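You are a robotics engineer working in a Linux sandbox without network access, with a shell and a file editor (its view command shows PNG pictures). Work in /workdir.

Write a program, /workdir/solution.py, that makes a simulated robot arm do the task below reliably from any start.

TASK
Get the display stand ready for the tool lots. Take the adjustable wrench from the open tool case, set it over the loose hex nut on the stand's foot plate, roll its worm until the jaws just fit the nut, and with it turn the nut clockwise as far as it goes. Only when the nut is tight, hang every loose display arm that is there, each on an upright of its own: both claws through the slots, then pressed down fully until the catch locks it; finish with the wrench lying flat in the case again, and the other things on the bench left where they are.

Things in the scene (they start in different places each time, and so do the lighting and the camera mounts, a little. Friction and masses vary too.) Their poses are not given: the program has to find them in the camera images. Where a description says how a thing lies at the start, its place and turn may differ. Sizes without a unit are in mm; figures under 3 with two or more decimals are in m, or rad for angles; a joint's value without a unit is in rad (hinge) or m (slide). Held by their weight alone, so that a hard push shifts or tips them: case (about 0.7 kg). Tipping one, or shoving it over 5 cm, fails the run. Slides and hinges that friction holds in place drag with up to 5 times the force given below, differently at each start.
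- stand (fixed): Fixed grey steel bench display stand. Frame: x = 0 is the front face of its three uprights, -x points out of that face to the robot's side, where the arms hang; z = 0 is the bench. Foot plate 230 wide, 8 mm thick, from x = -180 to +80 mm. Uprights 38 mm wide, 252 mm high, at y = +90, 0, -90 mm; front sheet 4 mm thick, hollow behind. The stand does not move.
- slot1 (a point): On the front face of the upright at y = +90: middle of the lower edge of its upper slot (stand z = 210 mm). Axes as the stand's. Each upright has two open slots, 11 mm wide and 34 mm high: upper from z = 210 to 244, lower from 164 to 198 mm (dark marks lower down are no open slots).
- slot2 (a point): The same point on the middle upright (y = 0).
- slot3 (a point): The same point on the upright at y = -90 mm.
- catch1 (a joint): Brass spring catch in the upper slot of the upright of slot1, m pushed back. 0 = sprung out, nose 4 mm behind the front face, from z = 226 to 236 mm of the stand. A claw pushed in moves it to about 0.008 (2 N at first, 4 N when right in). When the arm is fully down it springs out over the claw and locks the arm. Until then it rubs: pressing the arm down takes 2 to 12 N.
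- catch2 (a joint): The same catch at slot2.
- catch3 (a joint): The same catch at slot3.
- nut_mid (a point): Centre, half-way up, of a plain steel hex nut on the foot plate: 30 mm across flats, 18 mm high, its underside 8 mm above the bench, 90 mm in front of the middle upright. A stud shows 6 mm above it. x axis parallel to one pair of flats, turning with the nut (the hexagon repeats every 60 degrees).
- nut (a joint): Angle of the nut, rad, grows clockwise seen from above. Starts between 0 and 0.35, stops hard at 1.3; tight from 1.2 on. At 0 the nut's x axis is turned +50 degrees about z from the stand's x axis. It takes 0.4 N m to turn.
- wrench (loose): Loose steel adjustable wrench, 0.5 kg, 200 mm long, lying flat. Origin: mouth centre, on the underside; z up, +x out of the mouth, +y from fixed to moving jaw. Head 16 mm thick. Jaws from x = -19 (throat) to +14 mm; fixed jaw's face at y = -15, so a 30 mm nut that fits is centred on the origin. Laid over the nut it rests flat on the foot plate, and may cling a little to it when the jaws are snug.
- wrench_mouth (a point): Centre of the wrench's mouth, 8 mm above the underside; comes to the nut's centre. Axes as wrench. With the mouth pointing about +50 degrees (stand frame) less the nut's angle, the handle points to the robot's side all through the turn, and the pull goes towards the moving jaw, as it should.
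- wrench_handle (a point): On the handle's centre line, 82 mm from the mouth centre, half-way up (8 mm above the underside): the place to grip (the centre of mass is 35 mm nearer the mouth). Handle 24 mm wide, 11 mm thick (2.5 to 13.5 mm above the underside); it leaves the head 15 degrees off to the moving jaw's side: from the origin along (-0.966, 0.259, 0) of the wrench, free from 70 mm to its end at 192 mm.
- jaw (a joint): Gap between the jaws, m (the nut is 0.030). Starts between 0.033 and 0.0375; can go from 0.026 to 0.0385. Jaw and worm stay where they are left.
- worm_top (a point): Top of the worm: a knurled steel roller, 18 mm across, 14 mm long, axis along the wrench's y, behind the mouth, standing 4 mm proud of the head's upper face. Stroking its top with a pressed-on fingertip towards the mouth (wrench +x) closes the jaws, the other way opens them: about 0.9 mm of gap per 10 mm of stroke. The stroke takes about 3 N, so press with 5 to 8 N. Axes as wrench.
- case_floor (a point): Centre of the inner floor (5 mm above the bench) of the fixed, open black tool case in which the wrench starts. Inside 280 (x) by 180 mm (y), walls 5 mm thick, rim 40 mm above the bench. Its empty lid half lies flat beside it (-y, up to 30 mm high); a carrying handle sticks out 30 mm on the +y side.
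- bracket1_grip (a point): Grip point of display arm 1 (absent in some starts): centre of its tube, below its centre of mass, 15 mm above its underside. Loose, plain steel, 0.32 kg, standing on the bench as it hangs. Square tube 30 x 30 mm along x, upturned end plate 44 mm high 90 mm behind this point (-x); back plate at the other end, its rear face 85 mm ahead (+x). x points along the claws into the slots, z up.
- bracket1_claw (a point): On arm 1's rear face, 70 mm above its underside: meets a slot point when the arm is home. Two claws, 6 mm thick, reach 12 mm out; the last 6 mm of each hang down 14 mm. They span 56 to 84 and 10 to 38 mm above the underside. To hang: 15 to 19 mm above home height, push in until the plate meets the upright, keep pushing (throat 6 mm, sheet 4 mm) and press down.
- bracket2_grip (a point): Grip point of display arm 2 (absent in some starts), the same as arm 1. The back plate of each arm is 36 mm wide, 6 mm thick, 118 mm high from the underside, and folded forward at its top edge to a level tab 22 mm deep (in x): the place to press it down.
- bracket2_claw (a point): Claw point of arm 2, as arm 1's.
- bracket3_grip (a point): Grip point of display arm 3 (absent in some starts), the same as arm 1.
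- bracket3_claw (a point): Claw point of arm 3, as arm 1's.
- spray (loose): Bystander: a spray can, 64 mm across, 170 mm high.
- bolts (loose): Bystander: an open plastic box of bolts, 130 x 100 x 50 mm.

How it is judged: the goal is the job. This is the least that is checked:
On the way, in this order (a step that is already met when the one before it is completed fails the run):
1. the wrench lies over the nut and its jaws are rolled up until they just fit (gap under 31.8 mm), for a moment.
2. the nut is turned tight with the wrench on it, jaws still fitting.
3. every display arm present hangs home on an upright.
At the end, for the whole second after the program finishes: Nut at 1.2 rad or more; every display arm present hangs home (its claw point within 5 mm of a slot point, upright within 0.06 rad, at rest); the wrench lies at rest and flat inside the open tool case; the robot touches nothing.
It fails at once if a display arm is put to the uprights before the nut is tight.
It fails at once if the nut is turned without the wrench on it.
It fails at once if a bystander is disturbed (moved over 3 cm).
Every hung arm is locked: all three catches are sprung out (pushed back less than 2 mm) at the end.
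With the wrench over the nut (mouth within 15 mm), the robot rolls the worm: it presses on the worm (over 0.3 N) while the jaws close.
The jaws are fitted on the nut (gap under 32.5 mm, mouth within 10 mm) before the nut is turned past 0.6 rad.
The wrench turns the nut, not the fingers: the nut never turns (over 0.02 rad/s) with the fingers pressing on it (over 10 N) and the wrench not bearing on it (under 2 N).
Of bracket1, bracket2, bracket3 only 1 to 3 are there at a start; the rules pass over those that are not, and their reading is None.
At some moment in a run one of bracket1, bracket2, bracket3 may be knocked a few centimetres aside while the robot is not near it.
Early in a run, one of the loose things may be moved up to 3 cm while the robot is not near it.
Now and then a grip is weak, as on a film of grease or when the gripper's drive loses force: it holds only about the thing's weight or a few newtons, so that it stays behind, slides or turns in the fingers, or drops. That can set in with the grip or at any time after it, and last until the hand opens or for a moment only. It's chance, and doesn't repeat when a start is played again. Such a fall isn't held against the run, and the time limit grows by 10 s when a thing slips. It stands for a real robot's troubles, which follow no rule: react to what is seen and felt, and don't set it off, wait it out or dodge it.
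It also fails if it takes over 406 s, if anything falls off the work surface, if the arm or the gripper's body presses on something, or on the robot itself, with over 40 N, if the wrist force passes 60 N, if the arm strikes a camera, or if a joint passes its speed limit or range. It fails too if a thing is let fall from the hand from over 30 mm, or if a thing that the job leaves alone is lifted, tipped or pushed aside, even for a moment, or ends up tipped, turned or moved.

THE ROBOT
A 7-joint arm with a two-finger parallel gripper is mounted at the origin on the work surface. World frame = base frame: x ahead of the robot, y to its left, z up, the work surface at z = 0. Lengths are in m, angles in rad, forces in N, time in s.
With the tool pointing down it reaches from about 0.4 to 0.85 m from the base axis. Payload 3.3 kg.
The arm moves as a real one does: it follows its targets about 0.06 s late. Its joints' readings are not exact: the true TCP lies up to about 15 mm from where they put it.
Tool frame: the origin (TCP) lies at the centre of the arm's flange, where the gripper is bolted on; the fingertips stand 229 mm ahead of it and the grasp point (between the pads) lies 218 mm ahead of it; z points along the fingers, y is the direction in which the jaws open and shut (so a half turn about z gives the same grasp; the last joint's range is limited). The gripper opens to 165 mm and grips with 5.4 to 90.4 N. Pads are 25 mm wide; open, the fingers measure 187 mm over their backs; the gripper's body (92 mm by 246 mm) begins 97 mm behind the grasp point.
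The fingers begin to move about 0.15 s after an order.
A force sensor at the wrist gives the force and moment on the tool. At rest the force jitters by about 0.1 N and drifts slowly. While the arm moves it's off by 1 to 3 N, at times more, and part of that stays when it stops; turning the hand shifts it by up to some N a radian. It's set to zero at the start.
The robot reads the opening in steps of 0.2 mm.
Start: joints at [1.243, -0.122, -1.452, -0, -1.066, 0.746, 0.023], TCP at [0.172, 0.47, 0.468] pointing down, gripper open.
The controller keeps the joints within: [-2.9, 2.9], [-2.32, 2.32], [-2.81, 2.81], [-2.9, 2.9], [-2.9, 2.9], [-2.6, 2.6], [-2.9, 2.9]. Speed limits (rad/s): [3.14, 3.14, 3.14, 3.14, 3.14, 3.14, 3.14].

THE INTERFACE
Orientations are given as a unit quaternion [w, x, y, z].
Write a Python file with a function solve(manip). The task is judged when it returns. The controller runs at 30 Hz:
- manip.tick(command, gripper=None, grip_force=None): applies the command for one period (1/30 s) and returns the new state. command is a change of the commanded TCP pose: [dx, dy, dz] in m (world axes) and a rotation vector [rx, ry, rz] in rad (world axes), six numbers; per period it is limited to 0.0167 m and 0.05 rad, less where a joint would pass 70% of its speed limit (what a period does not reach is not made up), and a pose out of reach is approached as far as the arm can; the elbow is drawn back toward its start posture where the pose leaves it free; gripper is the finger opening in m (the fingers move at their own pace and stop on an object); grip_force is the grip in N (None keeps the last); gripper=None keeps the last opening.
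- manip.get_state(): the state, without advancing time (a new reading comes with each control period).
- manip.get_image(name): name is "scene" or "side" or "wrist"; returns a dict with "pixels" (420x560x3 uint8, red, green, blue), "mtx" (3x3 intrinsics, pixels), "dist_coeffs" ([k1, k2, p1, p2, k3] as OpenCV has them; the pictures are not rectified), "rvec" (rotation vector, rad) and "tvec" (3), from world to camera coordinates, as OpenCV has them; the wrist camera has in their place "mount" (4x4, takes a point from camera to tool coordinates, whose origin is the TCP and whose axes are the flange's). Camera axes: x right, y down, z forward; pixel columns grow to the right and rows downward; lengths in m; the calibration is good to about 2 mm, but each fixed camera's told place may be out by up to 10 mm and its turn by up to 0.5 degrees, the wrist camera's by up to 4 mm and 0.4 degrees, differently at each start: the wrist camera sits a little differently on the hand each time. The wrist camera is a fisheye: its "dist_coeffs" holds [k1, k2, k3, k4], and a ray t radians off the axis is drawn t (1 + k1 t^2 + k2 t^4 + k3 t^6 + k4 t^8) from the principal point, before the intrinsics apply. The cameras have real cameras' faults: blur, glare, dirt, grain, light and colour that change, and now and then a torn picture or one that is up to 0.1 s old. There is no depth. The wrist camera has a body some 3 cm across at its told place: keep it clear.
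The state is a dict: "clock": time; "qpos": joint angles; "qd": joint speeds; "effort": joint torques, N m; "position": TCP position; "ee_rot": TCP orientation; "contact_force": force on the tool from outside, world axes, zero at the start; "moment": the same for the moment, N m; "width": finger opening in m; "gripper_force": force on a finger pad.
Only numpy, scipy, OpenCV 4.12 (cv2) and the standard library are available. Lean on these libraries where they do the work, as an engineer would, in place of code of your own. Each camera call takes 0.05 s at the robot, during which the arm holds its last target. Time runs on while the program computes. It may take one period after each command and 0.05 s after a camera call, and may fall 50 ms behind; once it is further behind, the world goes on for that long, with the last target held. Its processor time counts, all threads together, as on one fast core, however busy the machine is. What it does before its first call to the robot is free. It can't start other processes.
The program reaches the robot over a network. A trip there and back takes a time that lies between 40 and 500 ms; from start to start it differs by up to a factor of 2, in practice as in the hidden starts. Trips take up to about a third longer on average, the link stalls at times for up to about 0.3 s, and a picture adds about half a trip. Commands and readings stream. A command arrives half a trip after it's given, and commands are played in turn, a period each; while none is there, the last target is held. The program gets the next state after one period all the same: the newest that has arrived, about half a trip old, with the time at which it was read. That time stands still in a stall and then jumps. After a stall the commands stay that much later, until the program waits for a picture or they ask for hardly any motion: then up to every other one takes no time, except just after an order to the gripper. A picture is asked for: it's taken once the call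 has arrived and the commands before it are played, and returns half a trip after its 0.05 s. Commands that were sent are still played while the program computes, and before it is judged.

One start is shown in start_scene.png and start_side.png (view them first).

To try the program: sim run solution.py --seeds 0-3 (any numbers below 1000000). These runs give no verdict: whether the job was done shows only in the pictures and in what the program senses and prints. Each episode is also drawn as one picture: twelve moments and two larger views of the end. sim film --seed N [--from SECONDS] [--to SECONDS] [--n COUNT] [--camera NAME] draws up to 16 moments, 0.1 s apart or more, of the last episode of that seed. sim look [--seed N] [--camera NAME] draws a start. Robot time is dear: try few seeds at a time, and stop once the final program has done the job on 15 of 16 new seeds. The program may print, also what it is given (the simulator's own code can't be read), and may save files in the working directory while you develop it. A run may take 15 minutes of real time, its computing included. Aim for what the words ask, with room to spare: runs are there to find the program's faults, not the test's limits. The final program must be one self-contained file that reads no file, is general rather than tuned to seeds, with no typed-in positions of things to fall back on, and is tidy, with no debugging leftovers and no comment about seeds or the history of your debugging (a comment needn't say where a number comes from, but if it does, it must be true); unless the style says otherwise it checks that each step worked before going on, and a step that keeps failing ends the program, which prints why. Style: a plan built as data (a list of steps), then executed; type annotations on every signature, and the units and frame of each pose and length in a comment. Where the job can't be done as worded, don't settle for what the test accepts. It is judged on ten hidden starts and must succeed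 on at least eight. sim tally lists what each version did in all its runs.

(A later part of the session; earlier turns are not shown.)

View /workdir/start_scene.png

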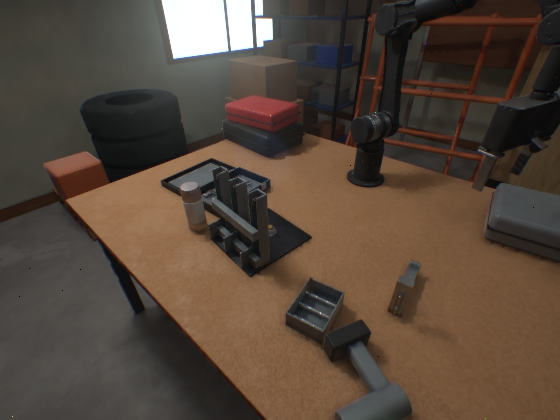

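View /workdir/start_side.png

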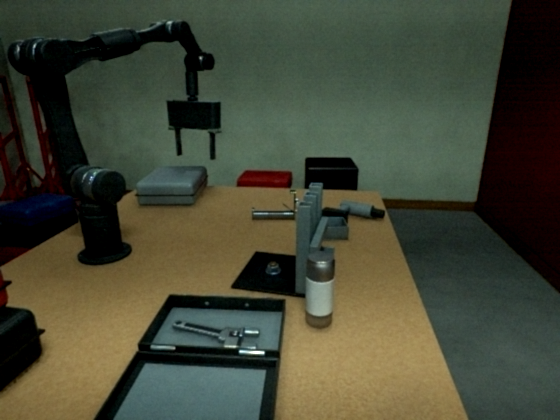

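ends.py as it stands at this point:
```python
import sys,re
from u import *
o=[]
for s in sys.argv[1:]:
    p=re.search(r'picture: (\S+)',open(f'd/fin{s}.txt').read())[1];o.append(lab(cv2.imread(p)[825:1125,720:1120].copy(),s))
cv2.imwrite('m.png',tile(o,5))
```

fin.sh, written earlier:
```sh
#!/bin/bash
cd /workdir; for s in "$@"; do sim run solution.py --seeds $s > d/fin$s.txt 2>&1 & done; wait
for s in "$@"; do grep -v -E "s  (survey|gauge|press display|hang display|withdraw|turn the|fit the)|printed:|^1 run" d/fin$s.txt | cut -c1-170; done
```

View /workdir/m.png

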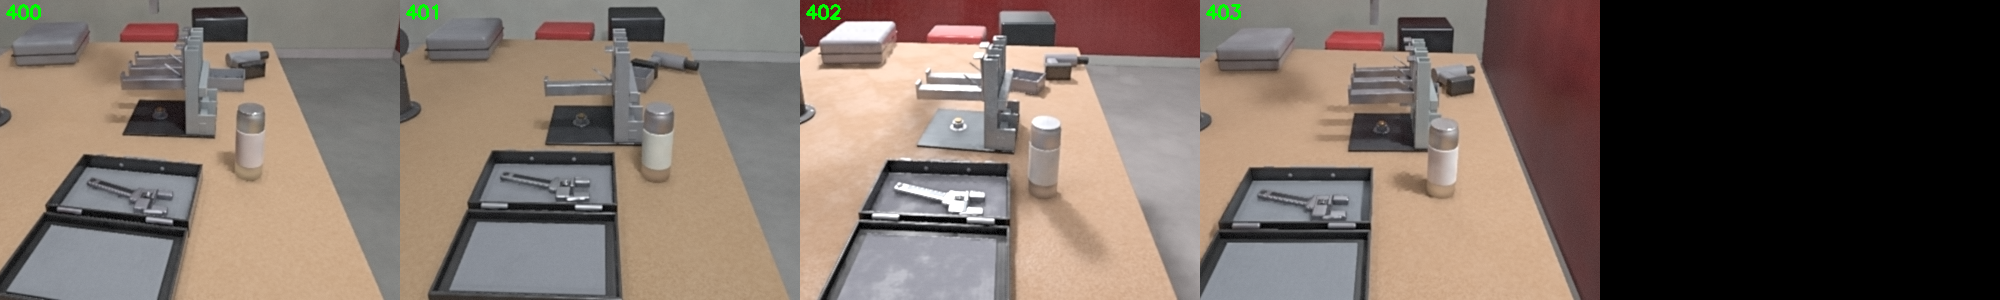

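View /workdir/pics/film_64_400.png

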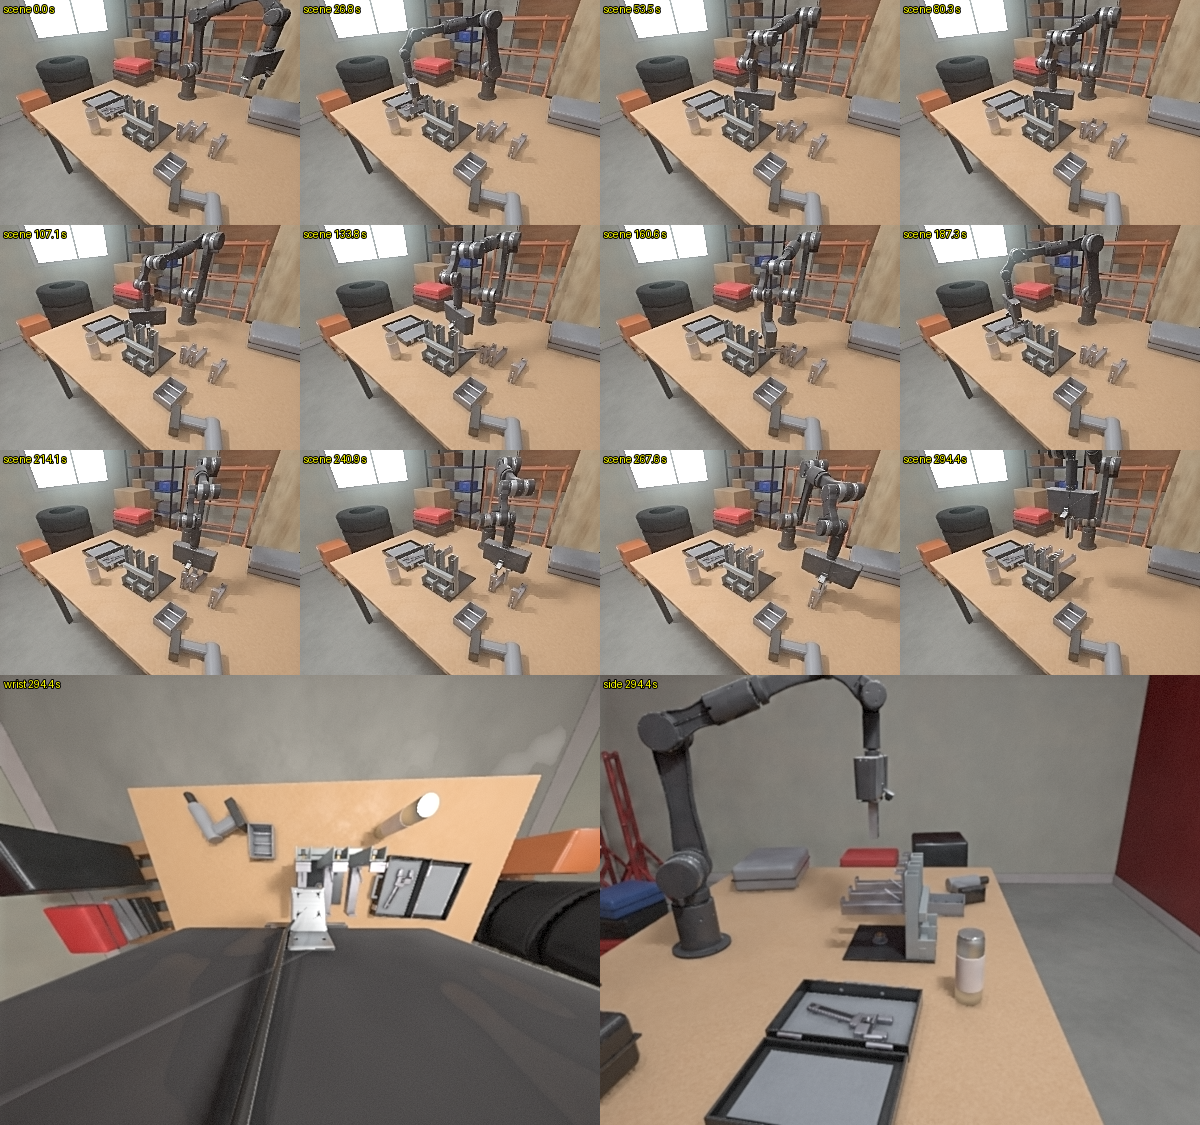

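```bash
cd /workdir && ./fin.sh 404 405 406 407; ./fin.sh 408 409 410 411; python3 ends.py 404 405 406 407 408 409 410 411
```

View /workdir/m.png

```text
seed 404: ran (210.38 s, 0.95 s of it while the program computed)
  peaks (forces smoothed over 0.04 s; joint_speed as a share of its limit): {'wrist_N': 27.63, 'joint_speed': 0.41}
      11.7 s  set the wrench on the nut
      60.4 s  backlash 4.6 degrees
      73.8 s  wrench turned to -30.0 degrees, torque from 2.2 to 3.4 N m
      73.8 s  return the wrench
     111.8 s  the wrench is seen lying in the case
     118.3 s  3 loose display arm(s)
     144.7 s  tab pressed to +0.1 mm of its home height
     172.3 s  tab pressed to -0.0 mm of its home height
     198.7 s  failed: did not feel the tab
     206.0 s  0 loose display arm(s)
     207.0 s  failed: a display arm that was seen before neither stands nor hangs
     208.9 s  giving up: could not withdraw with every display arm hung (try 1 of 1) because a display arm that was seen before neither stands nor hangs
seed 404 drawn, picture: /workdir/pics/film_66_404.png
seed 405: ran (157.81 s, 0.92 s of it while the program computed)
  peaks (forces smoothed over 0.04 s; joint_speed as a share of its limit): {'wrist_N': 26.0, 'joint_speed': 0.41}
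      13.6 s  set the wrench on the nut
      31.2 s  the moving jaw's tip met the nut
      64.7 s  backlash 3.0 degrees
      79.0 s  wrench turned to -30.1 degrees, torque from 1.8 to 3.1 N m
      79.0 s  return the wrench
     117.0 s  the wrench is seen lying in the case
     123.5 s  1 loose display arm(s)
     150.0 s  tab pressed to +0.2 mm of its home height
     155.3 s  0 loose display arm(s)
     156.3 s  done
seed 405 drawn, picture: /workdir/pics/film_65_405.png
seed 406: ran (185.35 s, 0.96 s of it while the program computed)
  peaks (forces smoothed over 0.04 s; joint_speed as a share of its limit): {'wrist_N': 25.3, 'joint_speed': 0.4}
      13.3 s  set the wrench on the nut
      62.3 s  backlash 6.8 degrees
      77.5 s  wrench turned to -32.1 degrees, torque from 2.1 to 3.3 N m
      77.5 s  return the wrench
     115.5 s  the wrench is seen lying in the case
     121.9 s  2 loose display arm(s)
     148.6 s  tab pressed to +0.2 mm of its home height
     178.2 s  tab pressed to +0.1 mm of its home height
     182.9 s  0 loose display arm(s)
     183.9 s  done
seed 406 drawn, picture: /workdir/pics/film_67_406.png
seed 407: ran (207.15 s, 1.1 s of it while the program computed)
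  peaks (forces smoothed over 0.04 s; joint_speed as a share of its limit): {'wrist_N': 26.85, 'joint_speed': 0.4}
      13.3 s  set the wrench on the nut
      63.7 s  backlash 10.1 degrees
      89.1 s  backlash 2.1 degrees
     103.1 s  wrench turned to -29.6 degrees, torque from 2.0 to 3.2 N m
     103.1 s  return the wrench
     141.3 s  the wrench is seen lying in the case
     147.8 s  1 loose display arm(s)
     159.0 s  failed: the grip went weak
     165.0 s  while recovering: did not feel the bench
     172.5 s  1 loose display arm(s)
     199.4 s  tab pressed to +0.1 mm of its home height
     204.6 s  0 loose display arm(s)
     205.6 s  done
seed 407 drawn, picture: /workdir/pics/film_68_407.png
seed 408: ran (180.96 s, 0.92 s of it while the program computed)
  peaks (forces smoothed over 0.04 s; joint_speed as a share of its limit): {'wrist_N': 25.01, 'joint_speed': 0.39}
      13.2 s  set the wrench on the nut
      63.6 s  backlash 8.9 degrees
      85.9 s  backlash 0.6 degrees
      98.9 s  wrench turned to -28.6 degrees, torque from 1.0 to 2.2 N m
      98.9 s  return the wrench
     138.2 s  the wrench is seen lying in the case
     144.7 s  1 loose display arm(s)
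     173.3 s  tab pressed to +0.2 mm of its home height
     178.4 s  0 loose display arm(s)
     179.5 s  done
seed 408 drawn, picture: /workdir/pics/film_71_408.png
seed 409: ran (187.57 s, 1.05 s of it while the program computed)
  peaks (forces smoothed over 0.04 s; joint_speed as a share of its limit): {'wrist_N': 28.69, 'joint_speed': 0.4}
      13.2 s  set the wrench on the nut
      25.1 s  failed: it turned in the fingers
      33.1 s  set the wrench on the nut
      84.2 s  backlash 5.9 degrees
      99.0 s  wrench turned to -32.3 degrees, torque from 2.2 to 3.5 N m
      99.0 s  return the wrench
     138.4 s  the wrench is seen lying in the case
     145.1 s  1 loose display arm(s)
     179.8 s  tab pressed to +0.2 mm of its home height
     185.0 s  0 loose display arm(s)
     186.1 s  done
seed 409 drawn, picture: /workdir/pics/film_69_409.png
seed 410: ran (240.51 s, 0.78 s of it while the program computed)
  peaks (forces smoothed over 0.04 s; joint_speed as a share of its limit): {'wrist_N': 31.93, 'joint_speed': 0.39}
      13.0 s  set the wrench on the nut
      64.9 s  backlash 10.5 degrees
      90.2 s  backlash 1.7 degrees
     106.3 s  wrench turned to -30.9 degrees, torque from 2.5 to 3.7 N m
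     106.3 s  return the wrench
     146.4 s  the wrench is seen lying in the case
     153.2 s  3 loose display arm(s)
     179.9 s  tab pressed to +0.2 mm of its home height
     208.2 s  tab pressed to +0.2 mm of its home height
     238.2 s  tab pressed to +0.2 mm of its home height
     239.0 s  done
seed 410 drawn, picture: /workdir/pics/film_70_410.png
seed 411: ran (205.18 s, 0.93 s of it while the program computed)
  peaks (forces smoothed over 0.04 s; joint_speed as a share of its limit): {'wrist_N': 28.97, 'joint_speed': 0.41}
      12.9 s  set the wrench on the nut
      62.9 s  backlash 8.9 degrees
      84.8 s  backlash 2.1 degrees
      98.5 s  wrench turned to -29.7 degrees, torque from 2.0 to 3.3 N m
      98.5 s  return the wrench
     136.5 s  the wrench is seen lying in the case
     143.0 s  2 loose display arm(s)
     169.0 s  tab pressed to +0.2 mm of its home height
     198.0 s  tab pressed to +0.1 mm of its home height
     202.7 s  0 loose display arm(s)
     203.7 s  done
seed 411 drawn, picture: /workdir/pics/film_72_411.png
```

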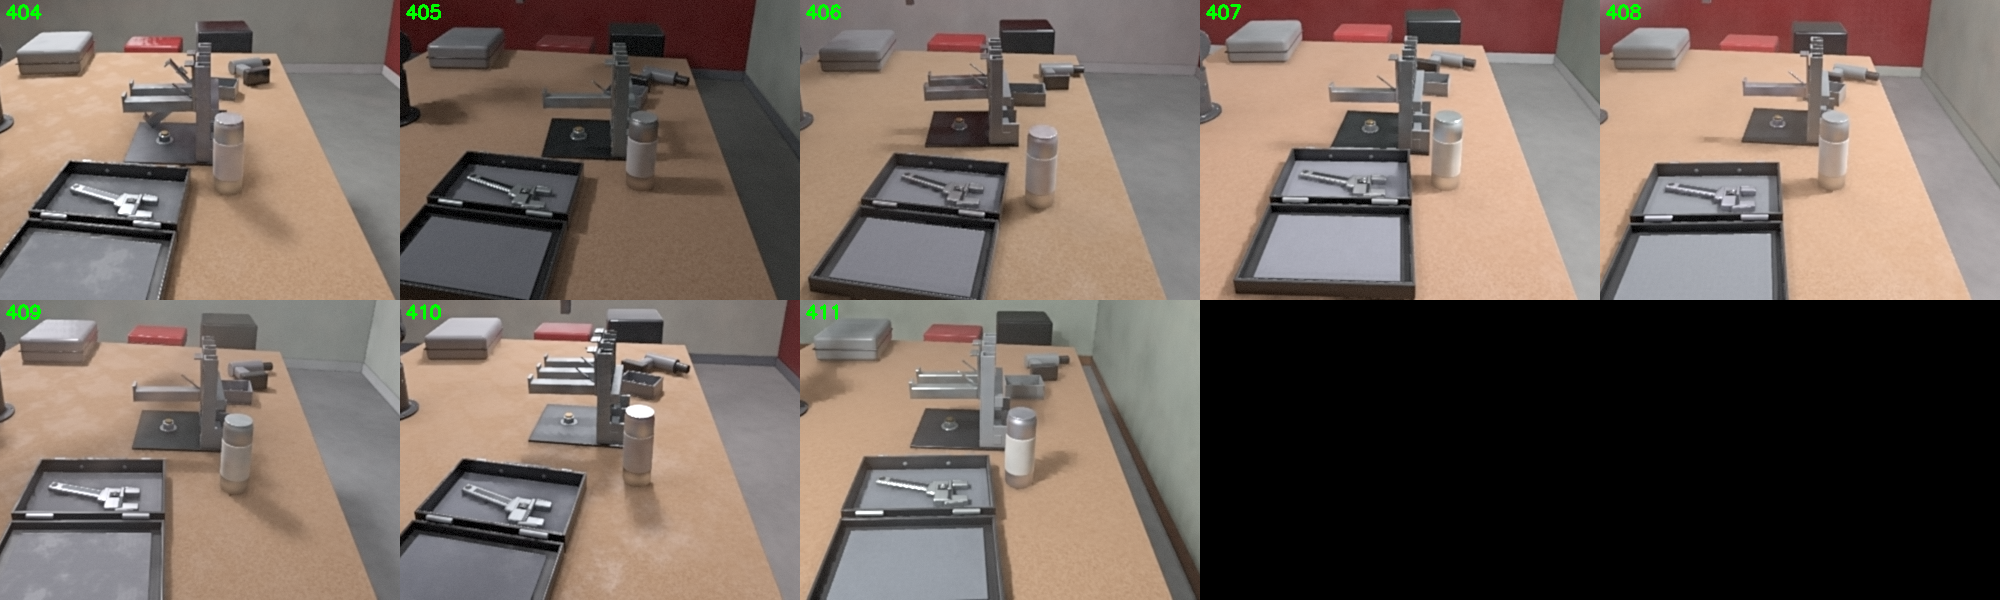

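```bash
cd /workdir && cat d/fin404.txt | tail -22; cat fz.py; sim film --seed 404 --from 184 --to 199 --n 16 --camera side; sim film --seed 407 --from 156 --to 168 --n 16 --camera side
```

```text
      60.4 s  turn the nut
      73.8 s  wrench turned to -30.0 degrees, torque from 2.2 to 3.4 N m
      73.8 s  return the wrench
     111.8 s  the wrench is seen lying in the case
     111.8 s  hang display arm 1
     118.3 s  3 loose display arm(s)
     138.8 s  press display arm 1 home
     144.7 s  tab pressed to +0.1 mm of its home height
     144.7 s  hang display arm 2
     166.4 s  press display arm 2 home
     172.3 s  tab pressed to -0.0 mm of its home height
     172.3 s  hang display arm 3
     193.8 s  press display arm 3 home
     198.7 s  failed: did not feel the tab
     200.9 s  hang display arm 3
     206.0 s  0 loose display arm(s)
     206.0 s  press display arm 3 home
     206.0 s  withdraw with every display arm hung
     207.0 s  failed: a display arm that was seen before neither stands nor hangs
     208.9 s  giving up: could not withdraw with every display arm hung (try 1 of 1) because a display arm that was seen before neither stands nor hangs
seed 404 drawn, picture: /workdir/pics/film_66_404.png
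1 run
import sys
from u import *
sd,cam=sys.argv[1:3];x,y,w=map(int,sys.argv[3:6]);o=[]
for t in sys.argv[6:]:
    f=film(sd,float(t),cam);o.append(lab(cv2.resize(f[y:y+w*3//4,x:x+w],(480,360),interpolation=cv2.INTER_CUBIC),t))
cv2.imwrite('m.png',tile(o,4))
picture: /workdir/pics/part_152_404.png
picture: /workdir/pics/part_153_407.png
```

View /workdir/pics/part_152_404.png

View /workdir/pics/part_153_407.png

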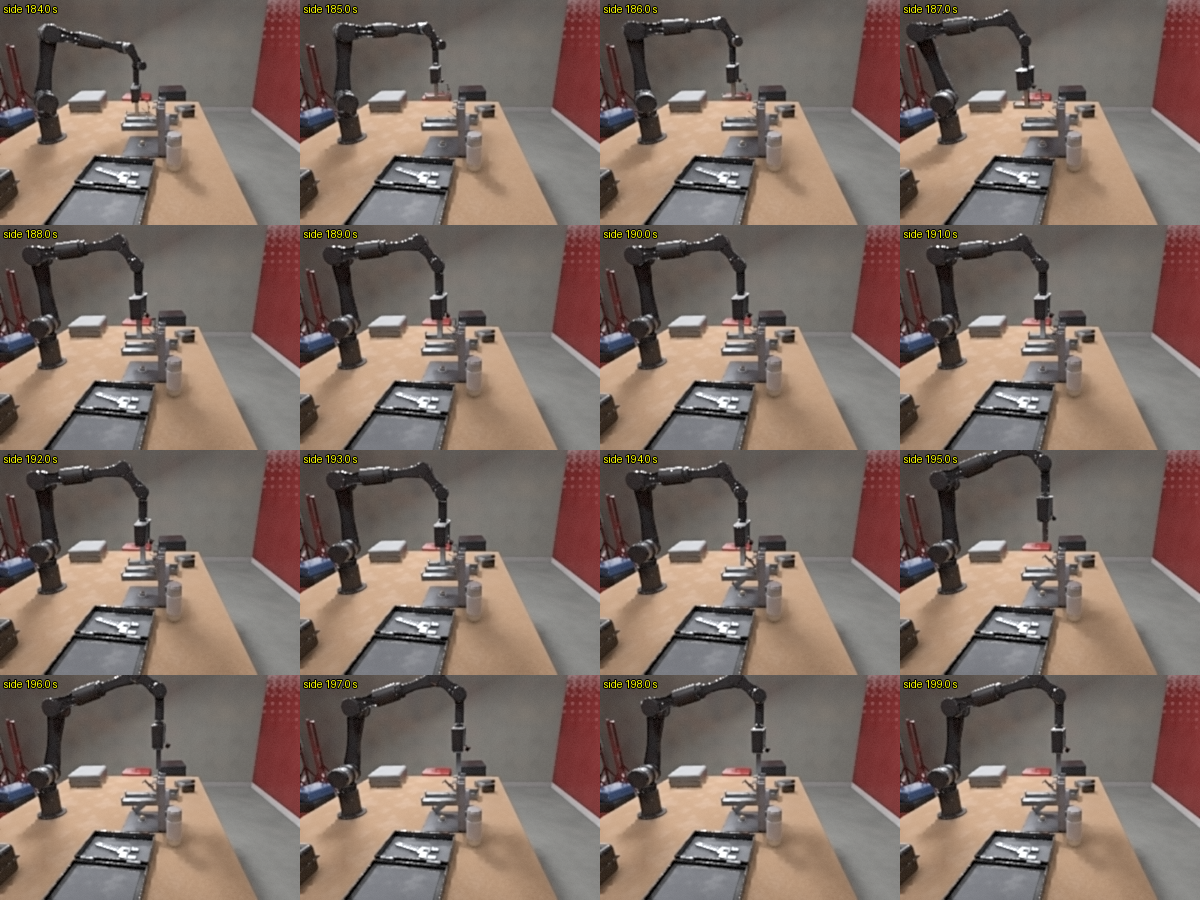

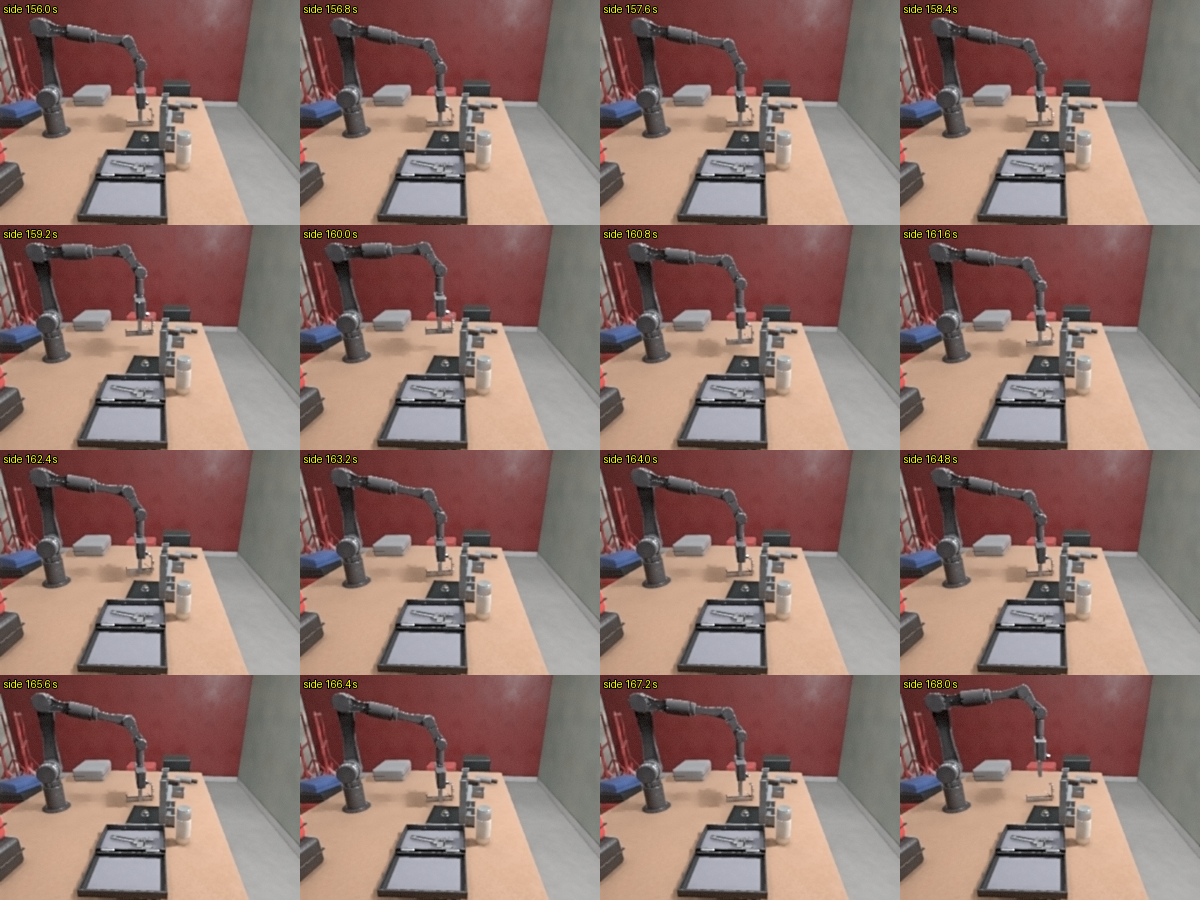

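```bash
cd /workdir && python3 fz.py 404 side 210 140 130 188.5 190 190.6 191 191.3 191.6 192 192.4 192.8 193.2 193.5 194; cp m.png m1.png;  python3 fz.py 404 wrist 180 90 200 188.5 190 190.6 191 191.3 191.6 192 192.4 192.8 193.2 193.5 194; cp m.png m2.png; python3 fz.py 404 scene 200 160 140 188.5 190 190.6 191 191.3 191.6 192 192.4 192.8 193.2 193.5 194
```

View /workdir/m1.png

View /workdir/m2.png

View /workdir/m.png

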